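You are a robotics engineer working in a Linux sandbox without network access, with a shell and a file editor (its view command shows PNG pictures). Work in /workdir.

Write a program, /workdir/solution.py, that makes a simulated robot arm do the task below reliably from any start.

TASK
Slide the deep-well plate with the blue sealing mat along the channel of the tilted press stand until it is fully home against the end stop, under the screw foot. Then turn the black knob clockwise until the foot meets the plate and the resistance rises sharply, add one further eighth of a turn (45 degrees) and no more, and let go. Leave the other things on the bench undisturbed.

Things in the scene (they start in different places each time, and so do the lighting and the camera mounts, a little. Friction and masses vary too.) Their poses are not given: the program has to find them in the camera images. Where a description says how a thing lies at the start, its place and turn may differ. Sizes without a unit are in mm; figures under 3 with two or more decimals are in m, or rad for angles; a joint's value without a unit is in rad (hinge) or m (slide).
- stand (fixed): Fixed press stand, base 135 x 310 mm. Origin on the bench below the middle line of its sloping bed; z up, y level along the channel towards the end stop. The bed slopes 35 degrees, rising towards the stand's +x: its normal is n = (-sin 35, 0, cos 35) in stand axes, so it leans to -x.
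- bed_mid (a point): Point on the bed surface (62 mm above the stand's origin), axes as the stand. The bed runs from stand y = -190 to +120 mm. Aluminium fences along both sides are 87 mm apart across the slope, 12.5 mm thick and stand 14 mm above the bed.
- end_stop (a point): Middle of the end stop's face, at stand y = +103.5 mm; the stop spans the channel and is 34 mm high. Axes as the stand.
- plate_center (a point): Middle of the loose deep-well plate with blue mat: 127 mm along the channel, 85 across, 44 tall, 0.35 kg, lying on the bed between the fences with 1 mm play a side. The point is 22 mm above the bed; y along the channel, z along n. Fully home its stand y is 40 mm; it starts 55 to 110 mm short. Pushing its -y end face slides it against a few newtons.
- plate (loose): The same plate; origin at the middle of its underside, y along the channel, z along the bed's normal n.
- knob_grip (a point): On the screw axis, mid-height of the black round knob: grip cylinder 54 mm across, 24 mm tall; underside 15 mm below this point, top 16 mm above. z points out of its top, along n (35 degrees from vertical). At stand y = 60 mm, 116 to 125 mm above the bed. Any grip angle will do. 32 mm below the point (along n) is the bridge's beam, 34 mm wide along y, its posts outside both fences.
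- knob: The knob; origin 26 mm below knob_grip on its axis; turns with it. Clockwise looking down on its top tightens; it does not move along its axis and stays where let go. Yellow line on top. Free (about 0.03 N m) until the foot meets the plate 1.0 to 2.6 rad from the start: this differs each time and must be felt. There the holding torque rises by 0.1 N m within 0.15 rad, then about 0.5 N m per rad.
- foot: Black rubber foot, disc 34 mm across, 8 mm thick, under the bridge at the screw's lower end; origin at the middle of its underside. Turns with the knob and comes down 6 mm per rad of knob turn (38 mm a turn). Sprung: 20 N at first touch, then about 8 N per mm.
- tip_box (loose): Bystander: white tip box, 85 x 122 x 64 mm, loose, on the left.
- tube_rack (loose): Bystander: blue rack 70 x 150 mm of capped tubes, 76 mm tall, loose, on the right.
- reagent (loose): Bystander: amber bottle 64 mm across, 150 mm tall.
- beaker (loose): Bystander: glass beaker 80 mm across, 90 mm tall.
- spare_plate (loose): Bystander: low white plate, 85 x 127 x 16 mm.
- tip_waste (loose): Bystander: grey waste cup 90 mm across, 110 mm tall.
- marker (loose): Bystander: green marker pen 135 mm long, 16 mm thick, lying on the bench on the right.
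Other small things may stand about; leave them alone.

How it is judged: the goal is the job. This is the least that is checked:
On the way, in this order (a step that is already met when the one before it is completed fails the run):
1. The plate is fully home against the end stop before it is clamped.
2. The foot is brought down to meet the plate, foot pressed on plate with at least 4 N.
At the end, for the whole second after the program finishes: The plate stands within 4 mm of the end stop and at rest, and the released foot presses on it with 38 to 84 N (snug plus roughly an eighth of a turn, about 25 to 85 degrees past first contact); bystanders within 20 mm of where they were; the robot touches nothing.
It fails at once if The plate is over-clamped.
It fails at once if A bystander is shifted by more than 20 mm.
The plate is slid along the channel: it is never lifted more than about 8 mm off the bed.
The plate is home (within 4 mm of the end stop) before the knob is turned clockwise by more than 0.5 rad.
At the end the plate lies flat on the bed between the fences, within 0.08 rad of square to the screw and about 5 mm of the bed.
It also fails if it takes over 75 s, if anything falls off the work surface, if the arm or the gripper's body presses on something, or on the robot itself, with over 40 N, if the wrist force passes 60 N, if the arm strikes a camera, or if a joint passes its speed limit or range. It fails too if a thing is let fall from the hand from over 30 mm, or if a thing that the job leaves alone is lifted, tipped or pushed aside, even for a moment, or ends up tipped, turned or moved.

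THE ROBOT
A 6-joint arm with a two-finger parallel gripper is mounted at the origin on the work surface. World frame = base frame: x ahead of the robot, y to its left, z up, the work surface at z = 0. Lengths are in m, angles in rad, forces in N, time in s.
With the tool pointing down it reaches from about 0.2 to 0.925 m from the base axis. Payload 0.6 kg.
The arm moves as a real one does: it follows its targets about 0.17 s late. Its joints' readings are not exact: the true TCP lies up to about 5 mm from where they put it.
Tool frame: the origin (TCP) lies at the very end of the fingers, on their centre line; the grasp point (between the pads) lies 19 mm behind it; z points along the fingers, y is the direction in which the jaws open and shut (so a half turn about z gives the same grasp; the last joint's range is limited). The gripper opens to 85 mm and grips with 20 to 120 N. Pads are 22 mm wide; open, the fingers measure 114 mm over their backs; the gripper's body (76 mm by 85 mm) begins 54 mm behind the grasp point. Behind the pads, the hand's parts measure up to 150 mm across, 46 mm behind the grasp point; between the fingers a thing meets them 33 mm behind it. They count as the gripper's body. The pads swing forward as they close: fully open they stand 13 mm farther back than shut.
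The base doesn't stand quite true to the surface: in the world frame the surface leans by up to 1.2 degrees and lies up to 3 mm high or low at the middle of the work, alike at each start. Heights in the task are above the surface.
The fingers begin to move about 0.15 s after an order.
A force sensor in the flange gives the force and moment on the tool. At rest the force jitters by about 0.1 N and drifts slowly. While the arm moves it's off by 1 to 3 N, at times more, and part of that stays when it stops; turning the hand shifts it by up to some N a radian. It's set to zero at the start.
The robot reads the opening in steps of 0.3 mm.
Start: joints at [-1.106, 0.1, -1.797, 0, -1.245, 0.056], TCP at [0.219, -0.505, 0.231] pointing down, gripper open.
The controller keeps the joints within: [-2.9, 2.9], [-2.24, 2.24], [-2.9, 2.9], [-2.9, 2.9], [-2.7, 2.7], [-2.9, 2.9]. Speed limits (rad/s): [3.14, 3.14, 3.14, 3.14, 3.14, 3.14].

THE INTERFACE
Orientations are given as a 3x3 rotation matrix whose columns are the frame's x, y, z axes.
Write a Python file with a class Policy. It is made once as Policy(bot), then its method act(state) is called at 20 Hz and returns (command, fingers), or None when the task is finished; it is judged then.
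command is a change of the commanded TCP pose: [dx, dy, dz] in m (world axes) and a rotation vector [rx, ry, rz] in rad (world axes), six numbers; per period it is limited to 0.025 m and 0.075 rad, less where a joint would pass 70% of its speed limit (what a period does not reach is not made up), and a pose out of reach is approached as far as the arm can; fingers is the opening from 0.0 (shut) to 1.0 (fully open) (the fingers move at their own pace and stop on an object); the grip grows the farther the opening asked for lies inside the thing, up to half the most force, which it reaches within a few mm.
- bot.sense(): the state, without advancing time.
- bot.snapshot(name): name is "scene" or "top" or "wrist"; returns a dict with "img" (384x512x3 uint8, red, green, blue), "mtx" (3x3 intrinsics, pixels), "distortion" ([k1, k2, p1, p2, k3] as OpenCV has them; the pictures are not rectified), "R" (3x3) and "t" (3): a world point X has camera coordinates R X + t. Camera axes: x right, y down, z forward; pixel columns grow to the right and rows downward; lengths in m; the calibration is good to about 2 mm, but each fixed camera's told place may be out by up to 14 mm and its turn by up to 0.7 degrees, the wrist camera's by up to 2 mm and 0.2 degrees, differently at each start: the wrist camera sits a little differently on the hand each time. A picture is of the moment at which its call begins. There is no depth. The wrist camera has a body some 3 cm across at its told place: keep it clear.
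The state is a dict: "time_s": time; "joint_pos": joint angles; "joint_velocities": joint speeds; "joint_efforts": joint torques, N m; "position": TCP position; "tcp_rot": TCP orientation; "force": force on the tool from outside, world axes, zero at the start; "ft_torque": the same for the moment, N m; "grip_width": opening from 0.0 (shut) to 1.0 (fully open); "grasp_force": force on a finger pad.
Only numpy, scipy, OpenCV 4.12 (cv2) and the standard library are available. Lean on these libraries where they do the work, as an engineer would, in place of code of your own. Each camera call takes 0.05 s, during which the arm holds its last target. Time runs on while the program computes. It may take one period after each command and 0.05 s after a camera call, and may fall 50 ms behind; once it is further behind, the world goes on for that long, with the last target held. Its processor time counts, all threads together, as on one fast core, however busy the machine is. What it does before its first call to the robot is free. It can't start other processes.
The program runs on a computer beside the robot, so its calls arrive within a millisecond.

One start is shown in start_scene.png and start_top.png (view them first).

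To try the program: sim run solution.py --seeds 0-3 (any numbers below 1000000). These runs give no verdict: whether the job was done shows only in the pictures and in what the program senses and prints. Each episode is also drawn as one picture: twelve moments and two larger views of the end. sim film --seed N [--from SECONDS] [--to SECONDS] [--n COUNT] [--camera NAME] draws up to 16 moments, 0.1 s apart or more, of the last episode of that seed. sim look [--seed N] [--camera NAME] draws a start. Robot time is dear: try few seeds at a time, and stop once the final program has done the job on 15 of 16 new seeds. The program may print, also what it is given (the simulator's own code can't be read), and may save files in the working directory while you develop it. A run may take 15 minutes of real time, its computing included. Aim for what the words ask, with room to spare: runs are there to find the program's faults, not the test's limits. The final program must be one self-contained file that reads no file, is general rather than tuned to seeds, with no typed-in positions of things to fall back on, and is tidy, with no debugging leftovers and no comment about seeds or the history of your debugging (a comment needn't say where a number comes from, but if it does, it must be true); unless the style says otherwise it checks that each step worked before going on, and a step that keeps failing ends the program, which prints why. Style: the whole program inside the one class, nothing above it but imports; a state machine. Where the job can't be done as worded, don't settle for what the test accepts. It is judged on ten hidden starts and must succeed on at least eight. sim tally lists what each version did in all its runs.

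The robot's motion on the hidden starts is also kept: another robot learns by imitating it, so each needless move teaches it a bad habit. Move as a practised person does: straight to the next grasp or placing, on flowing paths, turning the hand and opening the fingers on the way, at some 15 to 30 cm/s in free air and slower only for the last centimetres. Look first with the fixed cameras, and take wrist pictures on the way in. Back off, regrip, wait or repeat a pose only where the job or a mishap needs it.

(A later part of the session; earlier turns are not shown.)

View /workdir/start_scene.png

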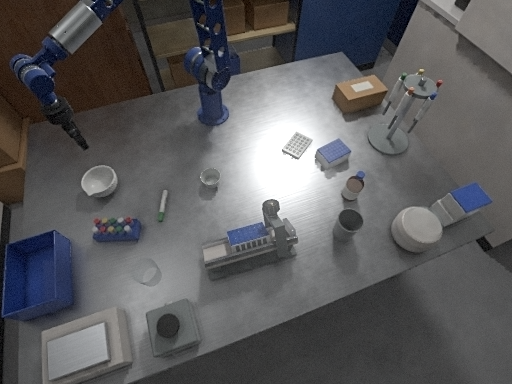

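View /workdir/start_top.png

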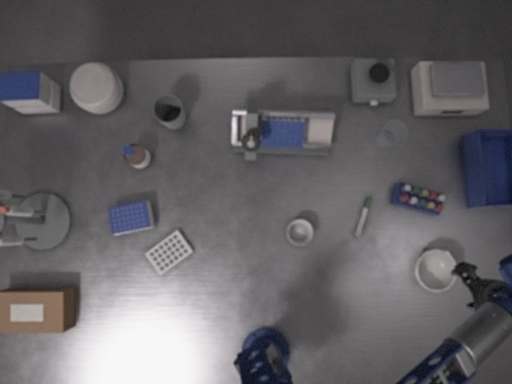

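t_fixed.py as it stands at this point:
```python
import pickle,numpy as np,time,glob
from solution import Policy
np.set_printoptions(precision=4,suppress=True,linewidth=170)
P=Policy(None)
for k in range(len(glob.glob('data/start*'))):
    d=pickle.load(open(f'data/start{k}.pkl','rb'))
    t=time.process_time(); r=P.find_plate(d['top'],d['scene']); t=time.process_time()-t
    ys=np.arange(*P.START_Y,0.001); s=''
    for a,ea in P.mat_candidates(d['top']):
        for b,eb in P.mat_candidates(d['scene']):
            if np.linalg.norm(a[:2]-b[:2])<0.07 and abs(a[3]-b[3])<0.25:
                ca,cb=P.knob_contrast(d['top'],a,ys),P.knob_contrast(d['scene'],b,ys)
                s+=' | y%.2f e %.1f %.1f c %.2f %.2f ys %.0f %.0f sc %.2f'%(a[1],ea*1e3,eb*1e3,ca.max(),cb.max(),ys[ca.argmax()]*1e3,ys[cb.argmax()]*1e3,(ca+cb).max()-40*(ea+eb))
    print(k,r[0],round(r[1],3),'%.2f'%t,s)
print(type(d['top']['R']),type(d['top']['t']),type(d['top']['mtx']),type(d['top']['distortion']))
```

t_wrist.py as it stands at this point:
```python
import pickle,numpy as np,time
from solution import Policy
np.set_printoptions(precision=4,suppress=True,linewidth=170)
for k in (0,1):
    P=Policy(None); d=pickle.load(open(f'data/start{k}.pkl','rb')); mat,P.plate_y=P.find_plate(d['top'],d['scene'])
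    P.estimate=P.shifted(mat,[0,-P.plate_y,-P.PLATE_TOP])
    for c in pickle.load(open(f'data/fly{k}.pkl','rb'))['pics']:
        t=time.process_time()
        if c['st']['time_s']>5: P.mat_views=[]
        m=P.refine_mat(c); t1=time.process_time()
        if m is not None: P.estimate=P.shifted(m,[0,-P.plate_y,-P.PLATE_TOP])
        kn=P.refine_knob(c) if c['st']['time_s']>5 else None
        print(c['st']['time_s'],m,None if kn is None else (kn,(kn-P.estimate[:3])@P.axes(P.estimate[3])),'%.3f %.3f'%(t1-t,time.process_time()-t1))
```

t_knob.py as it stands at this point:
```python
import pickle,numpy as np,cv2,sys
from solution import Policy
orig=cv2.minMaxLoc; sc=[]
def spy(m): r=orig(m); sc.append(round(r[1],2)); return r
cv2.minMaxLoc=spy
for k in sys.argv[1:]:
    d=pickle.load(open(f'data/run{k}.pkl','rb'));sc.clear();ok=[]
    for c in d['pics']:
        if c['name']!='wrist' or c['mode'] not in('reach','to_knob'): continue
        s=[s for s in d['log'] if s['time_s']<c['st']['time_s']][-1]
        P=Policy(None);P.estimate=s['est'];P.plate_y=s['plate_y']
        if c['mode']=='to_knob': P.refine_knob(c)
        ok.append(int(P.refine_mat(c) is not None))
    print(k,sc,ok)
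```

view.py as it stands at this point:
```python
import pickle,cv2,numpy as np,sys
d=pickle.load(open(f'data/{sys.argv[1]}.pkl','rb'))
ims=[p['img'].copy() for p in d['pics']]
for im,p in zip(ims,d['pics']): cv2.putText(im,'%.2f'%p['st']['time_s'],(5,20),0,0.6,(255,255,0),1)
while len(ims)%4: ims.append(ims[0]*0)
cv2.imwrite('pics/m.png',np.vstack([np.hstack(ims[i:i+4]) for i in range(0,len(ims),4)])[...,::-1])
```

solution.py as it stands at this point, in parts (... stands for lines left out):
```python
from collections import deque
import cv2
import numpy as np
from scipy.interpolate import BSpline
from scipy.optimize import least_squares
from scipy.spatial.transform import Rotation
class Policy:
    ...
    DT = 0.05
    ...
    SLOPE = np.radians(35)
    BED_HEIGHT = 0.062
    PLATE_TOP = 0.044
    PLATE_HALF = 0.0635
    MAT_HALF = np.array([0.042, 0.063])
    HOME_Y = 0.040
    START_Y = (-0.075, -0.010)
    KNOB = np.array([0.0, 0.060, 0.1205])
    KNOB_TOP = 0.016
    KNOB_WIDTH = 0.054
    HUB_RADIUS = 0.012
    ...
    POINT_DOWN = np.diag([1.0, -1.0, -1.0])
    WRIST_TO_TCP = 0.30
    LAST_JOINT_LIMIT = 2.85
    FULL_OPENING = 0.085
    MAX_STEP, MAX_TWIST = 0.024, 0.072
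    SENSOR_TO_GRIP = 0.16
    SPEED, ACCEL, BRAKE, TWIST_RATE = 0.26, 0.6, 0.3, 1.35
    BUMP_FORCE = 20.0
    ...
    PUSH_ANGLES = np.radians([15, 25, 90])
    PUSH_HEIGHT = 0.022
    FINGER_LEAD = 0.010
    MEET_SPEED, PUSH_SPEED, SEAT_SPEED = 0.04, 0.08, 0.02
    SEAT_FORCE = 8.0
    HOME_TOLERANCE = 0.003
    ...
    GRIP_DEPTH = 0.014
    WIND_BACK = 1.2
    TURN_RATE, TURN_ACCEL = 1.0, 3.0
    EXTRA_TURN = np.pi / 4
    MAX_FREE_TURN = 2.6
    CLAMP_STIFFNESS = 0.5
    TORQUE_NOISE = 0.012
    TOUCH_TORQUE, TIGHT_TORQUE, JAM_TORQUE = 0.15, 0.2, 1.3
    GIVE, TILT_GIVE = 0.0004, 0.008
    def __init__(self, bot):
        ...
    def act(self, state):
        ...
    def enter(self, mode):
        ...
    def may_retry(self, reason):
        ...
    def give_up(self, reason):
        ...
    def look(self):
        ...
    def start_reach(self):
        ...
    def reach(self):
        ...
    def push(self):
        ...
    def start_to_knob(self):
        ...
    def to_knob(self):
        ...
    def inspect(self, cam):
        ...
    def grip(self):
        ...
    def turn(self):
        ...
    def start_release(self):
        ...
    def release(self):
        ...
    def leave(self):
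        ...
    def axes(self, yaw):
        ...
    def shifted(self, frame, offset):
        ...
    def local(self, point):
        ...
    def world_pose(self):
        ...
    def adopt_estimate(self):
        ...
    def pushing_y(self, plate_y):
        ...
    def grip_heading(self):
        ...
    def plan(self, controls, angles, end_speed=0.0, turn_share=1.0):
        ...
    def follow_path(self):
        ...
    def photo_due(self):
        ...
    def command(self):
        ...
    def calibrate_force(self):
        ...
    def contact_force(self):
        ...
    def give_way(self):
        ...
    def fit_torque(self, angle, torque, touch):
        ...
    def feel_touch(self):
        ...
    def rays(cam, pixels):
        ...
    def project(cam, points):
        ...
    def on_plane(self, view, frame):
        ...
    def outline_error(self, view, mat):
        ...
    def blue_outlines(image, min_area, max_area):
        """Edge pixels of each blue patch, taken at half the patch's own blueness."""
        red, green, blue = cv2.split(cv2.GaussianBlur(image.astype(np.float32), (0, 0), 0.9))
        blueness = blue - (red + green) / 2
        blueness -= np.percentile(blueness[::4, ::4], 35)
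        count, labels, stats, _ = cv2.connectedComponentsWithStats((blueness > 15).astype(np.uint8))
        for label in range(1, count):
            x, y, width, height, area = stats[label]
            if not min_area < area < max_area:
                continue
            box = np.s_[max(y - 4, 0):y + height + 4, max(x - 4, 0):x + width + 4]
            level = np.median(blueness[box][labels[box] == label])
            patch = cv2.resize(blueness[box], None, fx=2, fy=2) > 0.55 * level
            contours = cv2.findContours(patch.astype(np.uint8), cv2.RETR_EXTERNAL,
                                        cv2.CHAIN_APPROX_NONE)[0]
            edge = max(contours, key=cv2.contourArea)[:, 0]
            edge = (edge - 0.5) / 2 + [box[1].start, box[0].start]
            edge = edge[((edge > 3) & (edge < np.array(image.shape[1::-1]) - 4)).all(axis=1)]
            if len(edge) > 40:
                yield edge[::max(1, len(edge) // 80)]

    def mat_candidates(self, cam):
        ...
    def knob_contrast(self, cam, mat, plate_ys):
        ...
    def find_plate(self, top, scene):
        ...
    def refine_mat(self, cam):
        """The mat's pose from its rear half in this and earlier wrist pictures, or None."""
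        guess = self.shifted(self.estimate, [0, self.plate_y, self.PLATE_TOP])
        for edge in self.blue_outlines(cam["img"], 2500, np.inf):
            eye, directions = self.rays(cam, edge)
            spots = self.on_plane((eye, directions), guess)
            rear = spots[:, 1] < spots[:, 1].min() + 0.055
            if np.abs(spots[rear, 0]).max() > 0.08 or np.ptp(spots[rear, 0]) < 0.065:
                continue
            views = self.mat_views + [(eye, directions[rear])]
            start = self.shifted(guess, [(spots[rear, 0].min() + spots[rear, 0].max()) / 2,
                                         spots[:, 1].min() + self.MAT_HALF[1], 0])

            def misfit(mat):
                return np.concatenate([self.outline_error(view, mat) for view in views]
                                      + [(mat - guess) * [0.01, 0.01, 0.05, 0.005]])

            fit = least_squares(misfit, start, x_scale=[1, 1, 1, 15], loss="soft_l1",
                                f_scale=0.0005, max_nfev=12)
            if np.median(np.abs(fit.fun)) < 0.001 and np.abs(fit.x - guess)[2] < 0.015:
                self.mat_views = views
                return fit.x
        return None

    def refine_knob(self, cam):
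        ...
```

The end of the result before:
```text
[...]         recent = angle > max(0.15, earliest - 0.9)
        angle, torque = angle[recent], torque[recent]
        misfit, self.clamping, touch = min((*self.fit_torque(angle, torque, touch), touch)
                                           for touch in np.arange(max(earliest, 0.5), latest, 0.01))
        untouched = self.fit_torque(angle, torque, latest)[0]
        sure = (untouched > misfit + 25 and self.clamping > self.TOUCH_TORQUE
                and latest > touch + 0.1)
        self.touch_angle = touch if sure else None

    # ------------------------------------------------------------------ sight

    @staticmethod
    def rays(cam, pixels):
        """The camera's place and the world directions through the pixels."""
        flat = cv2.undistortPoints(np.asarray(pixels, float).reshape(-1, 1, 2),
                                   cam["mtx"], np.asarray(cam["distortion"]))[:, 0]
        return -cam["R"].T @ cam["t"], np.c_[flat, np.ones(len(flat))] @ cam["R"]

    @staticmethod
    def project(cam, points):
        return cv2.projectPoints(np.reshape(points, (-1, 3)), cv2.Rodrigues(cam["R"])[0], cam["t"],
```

```bash
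cd /workdir; cat > t_aug.py <<'E'
import pickle,numpy as np,glob
from solution import Policy
def aug(c,sat,gain,tint):
    f=c['img'].astype(float);g=f.mean(2,keepdims=True)
    return dict(c,img=np.clip((g+(f-g)*sat)*gain*np.array(tint),0,255).astype(np.uint8))
P=Policy(None)
D=[pickle.load(open(f'data/start{k}.pkl','rb')) for k in range(10)]
ref=[P.find_plate(d['top'],d['scene']) for d in D]
W=[]
for k in (2,3,4,6,8,10,11,12):
    d=pickle.load(open(f'data/run{k}.pkl','rb'))
    for c in d['pics']:
        if c['name']=='wrist' and c['mode'] in('reach','to_knob'):
            W.append((c,[s for s in d['log'] if s['time_s']<c['st']['time_s']][-1]))
for a in ((1,1,(1,1,1)),(.7,1,(1,1,1)),(.55,1,(1,1,1)),(.4,1,(1,1,1)),(1,.6,(1,1,1)),(1,1.5,(1,1,1)),(1,1,(.93,1,1.08)),(1,1,(1.08,1,.92))):
    out=[]
    for d,r in zip(D,ref):
        x=P.find_plate(aug(d['top'],*a),aug(d['scene'],*a))
        out.append('--' if x is None else '%.0f/%.0f'%(1e3*np.linalg.norm((x[0]-r[0])[:2]),1e3*(x[1]-r[1])))
    m=[];kn=[]
    for c,s in W:
        Q=Policy(None);Q.estimate=s['est'];Q.plate_y=s['plate_y'];c2=aug(c,*a)
        m.append(Q.refine_mat(c2) is not None)
        if c['mode']=='to_knob': kn.append(Q.refine_knob(c2) is not None)
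    print(a,out,'mat',np.reshape(m,(-1,6)).sum(0),'knob',np.reshape(kn,(-1,3)).sum(0))
E
python3 t_aug.py; sed -i 's/blueness > 15/blueness > 10/' solution.py; python3 t_aug.py
```

```text
(1, 1, (1, 1, 1)) ['0/0', '0/0', '0/0', '0/0', '0/0', '0/0', '0/0', '0/0', '0/0', '0/0'] mat [8 8 8 8 8 4] knob [8 8 8]
(0.7, 1, (1, 1, 1)) ['0/0', '0/0', '0/0', '1/-1', '0/1', '0/0', '0/-2', '0/0', '0/-1', '0/0'] mat [8 8 8 8 8 6] knob [8 8 8]
(0.55, 1, (1, 1, 1)) ['1/0', '0/0', '0/0', '2/-3', '0/0', '0/1', '--', '0/0', '0/1', '1/0'] mat [5 7 8 8 8 6] knob [8 8 8]
(0.4, 1, (1, 1, 1)) ['5/-4', '1/0', '--', '--', '--', '0/1', '--', '3/-3', '--', '2/-6'] mat [5 5 5 6 4 3] knob [8 8 8]
(1, 0.6, (1, 1, 1)) ['1/0', '0/0', '0/1', '1/-2', '0/1', '0/0', '0/0', '0/0', '0/0', '1/0'] mat [7 8 8 8 8 4] knob [8 8 8]
(1, 1.5, (1, 1, 1)) ['1/1', '1/1', '0/1', '1/-1', '1/1', '0/2', '1/-4', '1/-1', '0/-1', '0/-1'] mat [8 7 7 7 6 6] knob [7 8 8]
(1, 1, (0.93, 1, 1.08)) ['--', '--', '1/0', '2/-3', '--', '--', '--', '2/-2', '1/0', '0/-1'] mat [7 8 8 8 8 7] knob [8 8 8]
(1, 1, (1.08, 1, 0.92)) ['1/2', '1/1', '1/3', '1/0', '2/2', '0/1', '1/-3', '1/-1', '0/0', '0/0'] mat [8 7 7 8 8 6] knob [8 8 8]
(1, 1, (1, 1, 1)) ['0/0', '0/0', '0/0', '0/0', '0/0', '0/0', '0/0', '0/0', '0/0', '0/0'] mat [8 8 8 8 8 7] knob [8 8 8]
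(0.7, 1, (1, 1, 1)) ['0/0', '0/0', '0/-1', '0/0', '0/0', '0/0', '0/1', '0/0', '0/0', '0/0'] mat [8 8 8 8 8 5] knob [8 8 8]
(0.55, 1, (1, 1, 1)) ['0/-1', '0/1', '0/-1', '0/0', '0/-1', '0/0', '0/0', '0/1', '0/-1', '0/1'] mat [8 8 8 8 8 5] knob [8 8 8]
(0.4, 1, (1, 1, 1)) ['1/-1', '0/1', '0/0', '1/0', '0/-3', '0/0', '0/0', '0/1', '0/0', '0/1'] mat [5 8 8 8 8 6] knob [8 8 8]
(1, 0.6, (1, 1, 1)) ['0/-1', '0/1', '0/-1', '0/0', '0/-3', '0/0', '0/0', '0/0', '0/-1', '0/0'] mat [8 8 8 8 8 5] knob [8 8 8]
(1, 1.5, (1, 1, 1)) ['1/1', '1/2', '0/0', '0/0', '2/-2', '--', '1/-2', '1/-1', '--', '0/0'] mat [8 7 7 7 6 7] knob [7 8 8]
(1, 1, (0.93, 1, 1.08)) ['--', '--', '1/-1', '2/0', '--', '--', '--', '2/-1', '--', '--'] mat [7 8 8 6 7 6] knob [8 8 8]
(1, 1, (1.08, 1, 0.92)) ['1/0', '2/2', '1/2', '1/1', '2/-1', '0/2', '1/-2', '1/0', '1/0', '1/1'] mat [8 6 7 7 6 6] knob [8 8 8]
```

```bash
cd /workdir; python3 - <<'E'
s=open('solution.py').read()
a=s[s.index("        red, green, blue = cv2.split("):s.index("        count, labels, stats")]
s=s.replace(a,"""        smooth = cv2.GaussianBlur(image.astype(np.float32), (0, 0), 0.9)
        # Most of every picture is grey bench, which gives the light's colour cast.
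        samples = smooth[::6, ::6].reshape(-1, 3)
        samples = samples[samples[:, 1] > np.percentile(samples[:, 1], 30)]
        cast = np.median(samples / samples[:, 1:2], axis=0)
        blueness = cv2.transform(smooth, np.array([[-0.5, -0.5, 1.0]]) / cast)
""").replace("blueness > 10","blueness > 11")
open('solution.py','w').write(s)
E
python3 t_aug.py; python3 t_fixed.py | cut -c1-170
```

```text
(1, 1, (1, 1, 1)) ['0/0', '0/0', '0/0', '0/0', '0/0', '0/0', '0/0', '0/0', '0/0', '0/0'] mat [8 8 8 8 7 7] knob [8 8 8]
(0.7, 1, (1, 1, 1)) ['0/0', '0/-1', '0/-1', '0/0', '0/0', '0/0', '0/0', '0/0', '0/1', '0/0'] mat [8 8 8 8 7 4] knob [8 8 8]
(0.55, 1, (1, 1, 1)) ['0/-1', '0/-1', '0/-1', '0/0', '0/0', '0/0', '0/-1', '0/0', '0/1', '0/0'] mat [8 8 8 8 7 5] knob [8 8 8]
(0.4, 1, (1, 1, 1)) ['1/-1', '0/-1', '0/-1', '2/-2', '0/-1', '0/0', '--', '0/0', '0/1', '0/0'] mat [5 5 7 7 8 5] knob [8 8 8]
(1, 0.6, (1, 1, 1)) ['0/0', '0/-1', '0/-1', '0/0', '0/0', '0/0', '0/0', '0/1', '0/1', '0/0'] mat [8 8 8 8 7 4] knob [8 8 8]
(1, 1.5, (1, 1, 1)) ['0/1', '1/0', '0/0', '1/1', '1/0', '0/1', '1/-2', '1/-1', '0/0', '0/-2'] mat [8 8 7 7 6 6] knob [7 8 8]
(1, 1, (0.93, 1, 1.08)) ['0/0', '0/-1', '0/-1', '0/0', '0/0', '0/0', '0/0', '0/0', '0/1', '0/0'] mat [8 8 8 8 7 6] knob [8 8 8]
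(1, 1, (1.08, 1, 0.92)) ['0/0', '0/0', '0/0', '0/0', '0/0', '0/0', '0/0', '0/0', '0/1', '0/-1'] mat [8 8 8 8 7 7] knob [8 8 8]
0 [ 0.5914  0.0338  0.098  -0.2167] -0.044 0.17  | y0.03 e 1.8 5.1 c 0.48 0.70 ys -43 -45 sc 0.89 | y-0.43 e 18.4 25.2 c 0.12 0.01 ys -70 -73 sc -1.63
1 [0.5688 0.1072 0.098  0.2027] -0.043 0.14  | y0.12 e 1.7 1.8 c 0.35 1.15 ys -40 -45 sc 1.32
2 [ 0.6448 -0.1054  0.098  -0.2089] -0.054 0.16  | y0.39 e 5.3 8.8 c -0.00 0.08 ys -69 -75 sc -0.48 | y-0.11 e 1.6 2.4 c 0.51 0.73 ys -54 -55 sc 1.07 | y-0.43 e 13.8 25.5
3 [ 0.6702 -0.0843  0.098   0.0199] -0.031 0.15  | y-0.09 e 2.7 2.5 c 0.38 0.69 ys -31 -31 sc 0.86
4 [ 0.6005 -0.088   0.098  -0.192 ] -0.023 0.16  | y-0.09 e 2.6 1.6 c 0.26 0.66 ys -23 -21 sc 0.76 | y-0.41 e 16.4 32.8 c 0.01 0.00 ys -52 -24 sc -1.97
5 [ 0.5889  0.0479  0.098  -0.1004] -0.068 0.14  | y0.05 e 1.6 3.0 c 0.45 0.93 ys -67 -69 sc 1.19
6 [ 0.5566  0.0196  0.098  -0.051 ] -0.033 0.15  | y0.02 e 1.4 2.1 c 0.26 0.66 ys -34 -31 sc 0.78
7 [ 0.6294  0.037   0.098  -0.1211] -0.027 0.16  | y0.03 e 1.6 3.9 c 0.39 0.37 ys -29 -24 sc 0.52 | y-0.43 e 18.0 25.9 c 0.08 0.12 ys -11 -18 sc -1.60
8 [ 0.5941 -0.0052  0.098   0.1179] -0.065 0.11  | y-0.01 e 1.3 1.7 c 0.41 0.44 ys -65 -60 sc 0.72
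9 [ 0.5824 -0.066   0.098   0.0977] -0.066 0.15  | y-0.07 e 2.2 2.7 c 0.59 1.05 ys -68 -73 sc 1.38 | y-0.45 e 18.3 21.0 c -0.01 0.02 ys -75 -48 sc -1.58
<class 'numpy.ndarray'> <class 'numpy.ndarray'> <class 'numpy.ndarray'> <class 'numpy.ndarray'>
```

```bash
cd /workdir; python3 - <<'E'
s=open('solution.py').read()
a=s[s.index("            rear = spots[:, 1] <"):s.index("            def misfit(mat)")]
s=s.replace(a,"""            rear_y = spots[:, 1].min()
            rear = spots[:, 1] < rear_y + 0.055
            left, right = spots[rear, 0].min(), spots[rear, 0].max()
            offset = np.array([(left + right) / 2, rear_y + self.MAT_HALF[1], 0])
            if np.abs(offset).max() > 0.04 or not 0.065 < right - left < 0.11:
                continue
            views = self.mat_views + [(eye, directions[rear])]
            start = self.shifted(guess, offset)

""")
open('solution.py','w').write(s)
E
awk 'length>100{print FILENAME": "FNR}' solution.py; python3 t_knob.py 2 3 4 5 6 8 10 11 12; sim run solution.py --seeds 100-103
```

```text
2 [0.85, 0.9, 0.9] [1, 1, 1, 1, 1, 1]
3 [0.89, 0.89, 0.89] [1, 1, 1, 1, 1, 1]
4 [0.89, 0.89, 0.88] [1, 1, 1, 1, 1, 1]
5 [0.79, 0.86, 0.87, 0.86] [1, 1, 1, 1, 1, 1, 1, 1, 1, 1]
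6 [0.91, 0.87, 0.75] [1, 1, 1, 1, 0, 1]
8 [0.86, 0.86, 0.88] [1, 1, 1, 1, 1, 1]
10 [0.92, 0.85, 0.86] [1, 1, 1, 1, 1, 0]
11 [0.9, 0.88, 0.88] [1, 1, 1, 1, 1, 1]
12 [0.89, 0.85, 0.9] [1, 1, 1, 1, 1, 1]
seed 100: ran (13.35 s)
  peaks (forces smoothed over 0.04 s; joint_speed as a share of its limit): {'wrist_N': 21.37, 'joint_speed': 0.49}
  printed:
    Plate seen +1.2 mm from home.
    Foot met the plate at 2.15 rad; turned 44 degrees more, against 0.66 N m.
seed 101: ran (13.7 s)
  peaks (forces smoothed over 0.04 s; joint_speed as a share of its limit): {'wrist_N': 23.79, 'joint_speed': 0.42}
  printed:
    Plate seen -0.1 mm from home.
    Foot met the plate at 2.27 rad; turned 44 degrees more, against 0.60 N m.
seed 102: ran (13.4 s)
  peaks (forces smoothed over 0.04 s; joint_speed as a share of its limit): {'wrist_N': 27.76, 'joint_speed': 0.56}
  printed:
    Plate seen -1.2 mm from home.
    Foot met the plate at 2.31 rad; turned 44 degrees more, against 0.64 N m.
seed 103: ran (13.2 s)
  peaks (forces smoothed over 0.04 s; joint_speed as a share of its limit): {'wrist_N': 26.94, 'joint_speed': 0.56}
  printed:
    Plate seen +0.6 mm from home.
    Foot met the plate at 1.40 rad; turned 44 degrees more, against 0.69 N m.
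seed 100 drawn, picture: /workdir/pics/film_29_100.png
seed 101 drawn, picture: /workdir/pics/film_29_101.png
seed 102 drawn, picture: /workdir/pics/film_29_102.png
seed 103 drawn, picture: /workdir/pics/film_29_103.png
4 run
```

```bash
cd /workdir; sim run solution.py --seeds 104-109 | grep -v drawn
```

View /workdir/pics/film_29_102.png

```text
seed 104: ran (13.45 s)
  peaks (forces smoothed over 0.04 s; joint_speed as a share of its limit): {'wrist_N': 22.67, 'joint_speed': 0.49}
  printed:
    Plate seen -1.2 mm from home.
    Foot met the plate at 2.08 rad; turned 44 degrees more, against 0.59 N m.
seed 105: ran (13.85 s)
  peaks (forces smoothed over 0.04 s; joint_speed as a share of its limit): {'wrist_N': 27.56, 'joint_speed': 0.56}
  printed:
    Plate seen +0.7 mm from home.
    Foot met the plate at 2.30 rad; turned 44 degrees more, against 0.63 N m.
seed 106: ran (13.25 s)
  peaks (forces smoothed over 0.04 s; joint_speed as a share of its limit): {'wrist_N': 22.39, 'joint_speed': 0.5}
  printed:
    Plate seen -0.8 mm from home.
    Foot met the plate at 1.45 rad; turned 44 degrees more, against 0.64 N m.
seed 107: ran (13.65 s)
  peaks (forces smoothed over 0.04 s; joint_speed as a share of its limit): {'wrist_N': 21.56, 'joint_speed': 0.46}
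  printed:
    Plate seen -1.4 mm from home.
    Foot met the plate at 1.59 rad; turned 44 degrees more, against 0.64 N m.
seed 108: ran (13.4 s)
  peaks (forces smoothed over 0.04 s; joint_speed as a share of its limit): {'wrist_N': 20.58, 'joint_speed': 0.5}
  printed:
    Plate seen -1.2 mm from home.
    Foot met the plate at 1.69 rad; turned 44 degrees more, against 0.59 N m.
seed 109: ran (12.7 s)
  peaks (forces smoothed over 0.04 s; joint_speed as a share of its limit): {'wrist_N': 26.16, 'joint_speed': 0.52}
  printed:
    Plate seen -2.4 mm from home.
    Foot met the plate at 1.19 rad; turned 44 degrees more, against 0.64 N m.
6 run
```

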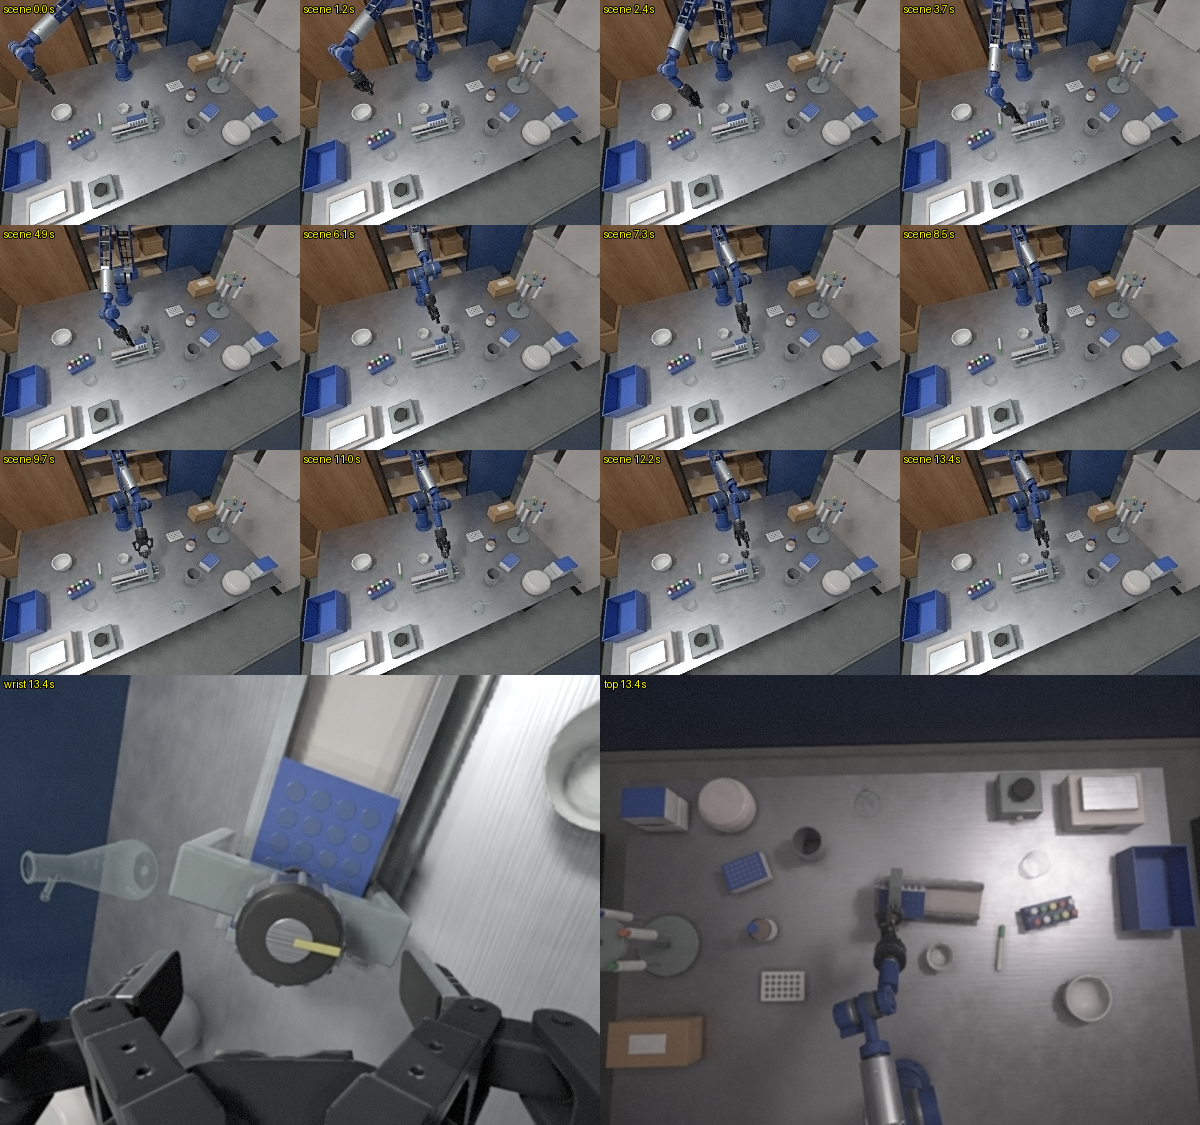

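```bash
cd /workdir; sim run solution.py --seeds 110-115 | grep -v drawn; sim tally solution.py; python3 - <<'E'
import cv2,glob,numpy as np
fs=[glob.glob(f'pics/film_*_{s}.png')[0] for s in range(100,116)]
ims=[cv2.imread(f) for f in fs]
t=[]
for s,im in zip(range(100,116),ims):
    a=cv2.resize(im[675:,:600],(300,225));d=cv2.absdiff(im[:225,:300],im[450:675,900:1200])
    cv2.putText(a,str(s),(230,20),0,0.7,(0,255,255),2)
    t.append(np.hstack([a,np.clip(d.astype(int)*3,0,255).astype(np.uint8)]))
cv2.imwrite('pics/m.png',np.vstack([np.hstack(t[i:i+3]+[t[0]*0]*(3-len(t[i:i+3]))) for i in range(0,16,3)]))
E
```

View /workdir/pics/m.png

```text
seed 110: ran (13.1 s)
  peaks (forces smoothed over 0.04 s; joint_speed as a share of its limit): {'wrist_N': 25.03, 'joint_speed': 0.54}
  printed:
    Plate seen -1.9 mm from home.
    Foot met the plate at 1.08 rad; turned 44 degrees more, against 0.67 N m.
seed 111: ran (14.2 s)
  peaks (forces smoothed over 0.04 s; joint_speed as a share of its limit): {'wrist_N': 22.18, 'joint_speed': 0.48}
  printed:
    Plate seen -0.6 mm from home.
    Foot met the plate at 2.16 rad; turned 44 degrees more, against 0.65 N m.
seed 112: ran (13.6 s)
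  peaks (forces smoothed over 0.04 s; joint_speed as a share of its limit): {'wrist_N': 25.36, 'joint_speed': 0.49}
  printed:
    Plate seen +1.2 mm from home.
    Foot met the plate at 2.21 rad; turned 44 degrees more, against 0.69 N m.
seed 113: ran (13.75 s)
  peaks (forces smoothed over 0.04 s; joint_speed as a share of its limit): {'wrist_N': 21.27, 'joint_speed': 0.47}
  printed:
    Plate seen -2.3 mm from home.
    Foot met the plate at 1.71 rad; turned 44 degrees more, against 0.64 N m.
seed 114: ran (13.2 s)
  peaks (forces smoothed over 0.04 s; joint_speed as a share of its limit): {'wrist_N': 21.37, 'joint_speed': 0.4}
  printed:
    Plate seen -1.3 mm from home.
    Foot met the plate at 1.59 rad; turned 44 degrees more, against 0.60 N m.
seed 115: ran (13.85 s)
  peaks (forces smoothed over 0.04 s; joint_speed as a share of its limit): {'wrist_N': 21.77, 'joint_speed': 0.41}
  printed:
    Plate seen -1.2 mm from home.
    Foot met the plate at 1.90 rad; turned 44 degrees more, against 0.64 N m.
6 run
version 1, probe.py: 10 runs, on seeds 0-9; peak wrist force 0 N, highest fall 0 mm, largest shift of a thing to be left alone 0 mm
version 2, probe2.py: 2 runs, on seeds 0-1; peak wrist force 1 N, highest fall 0 mm, largest shift of a thing to be left alone 0 mm
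version 3, dev.py: 1 runs, on seeds 0; peak wrist force 18 N, highest fall 0 mm, largest shift of a thing to be left alone 0 mm
version 4, dev.py: 1 runs, on seeds 0; peak wrist force 22 N, highest fall 0 mm, largest shift of a thing to be left alone 0 mm
version 5, dev.py: 3 runs, on seeds 0-2; peak wrist force 24 N, highest fall 0 mm, largest shift of a thing to be left alone 0 mm
version 6, fault.py: 1 runs, on seeds 3; peak wrist force 21 N, highest fall 0 mm, largest shift of a thing to be left alone 0 mm
version 7, dev.py: 5 runs, on seeds 4-8; peak wrist force 26 N, highest fall 0 mm, largest shift of a thing to be left alone 0 mm
version 8, dev.py: 2 runs, on seeds 5-6; peak wrist force 26 N, highest fall 0 mm, largest shift of a thing to be left alone 0 mm
version 9, solution.py as it stands: 16 runs, on seeds 100-115; peak wrist force 28 N, highest fall 0 mm, largest shift of a thing to be left alone 0 mm
```

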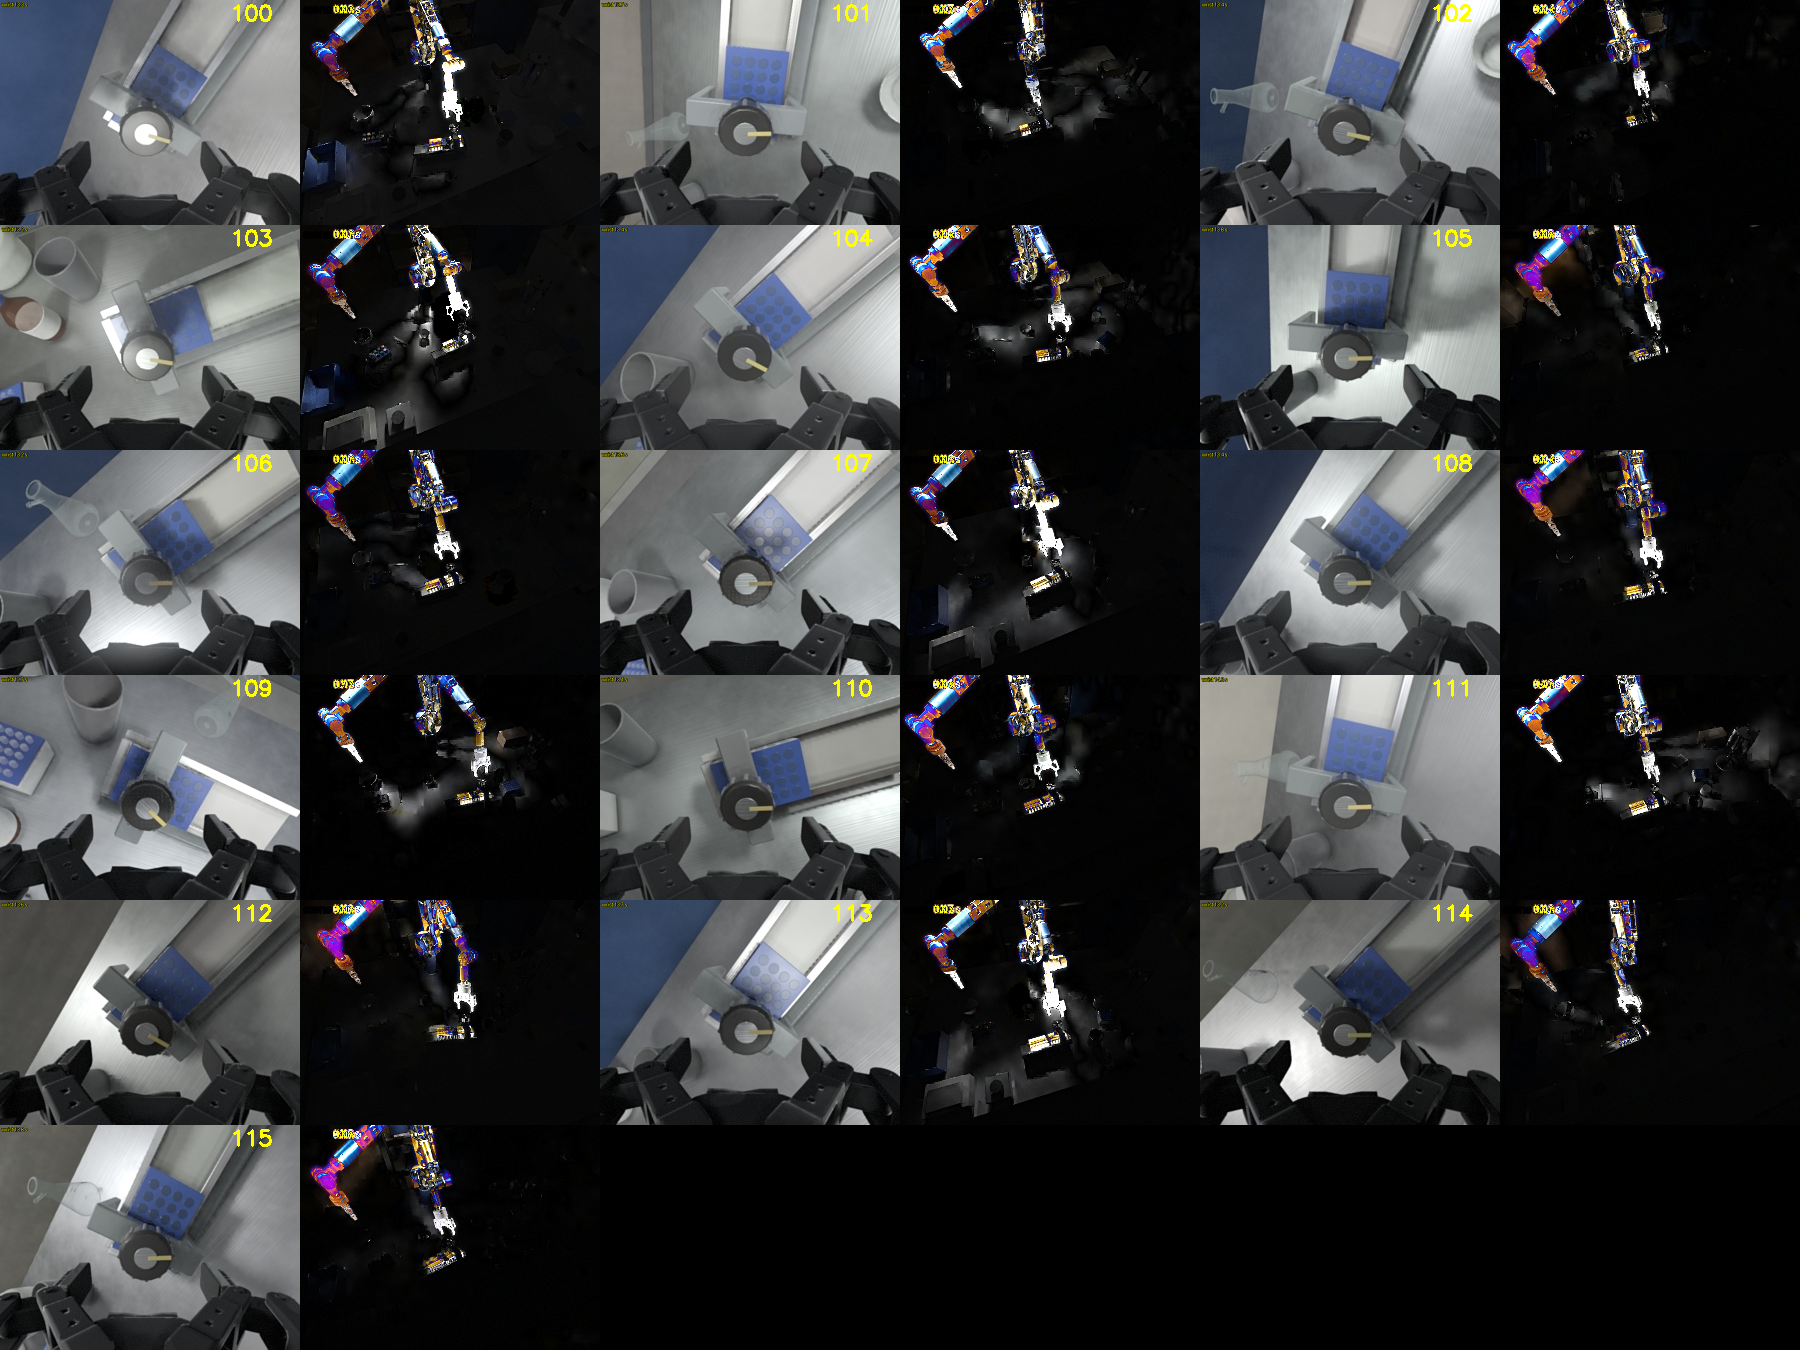

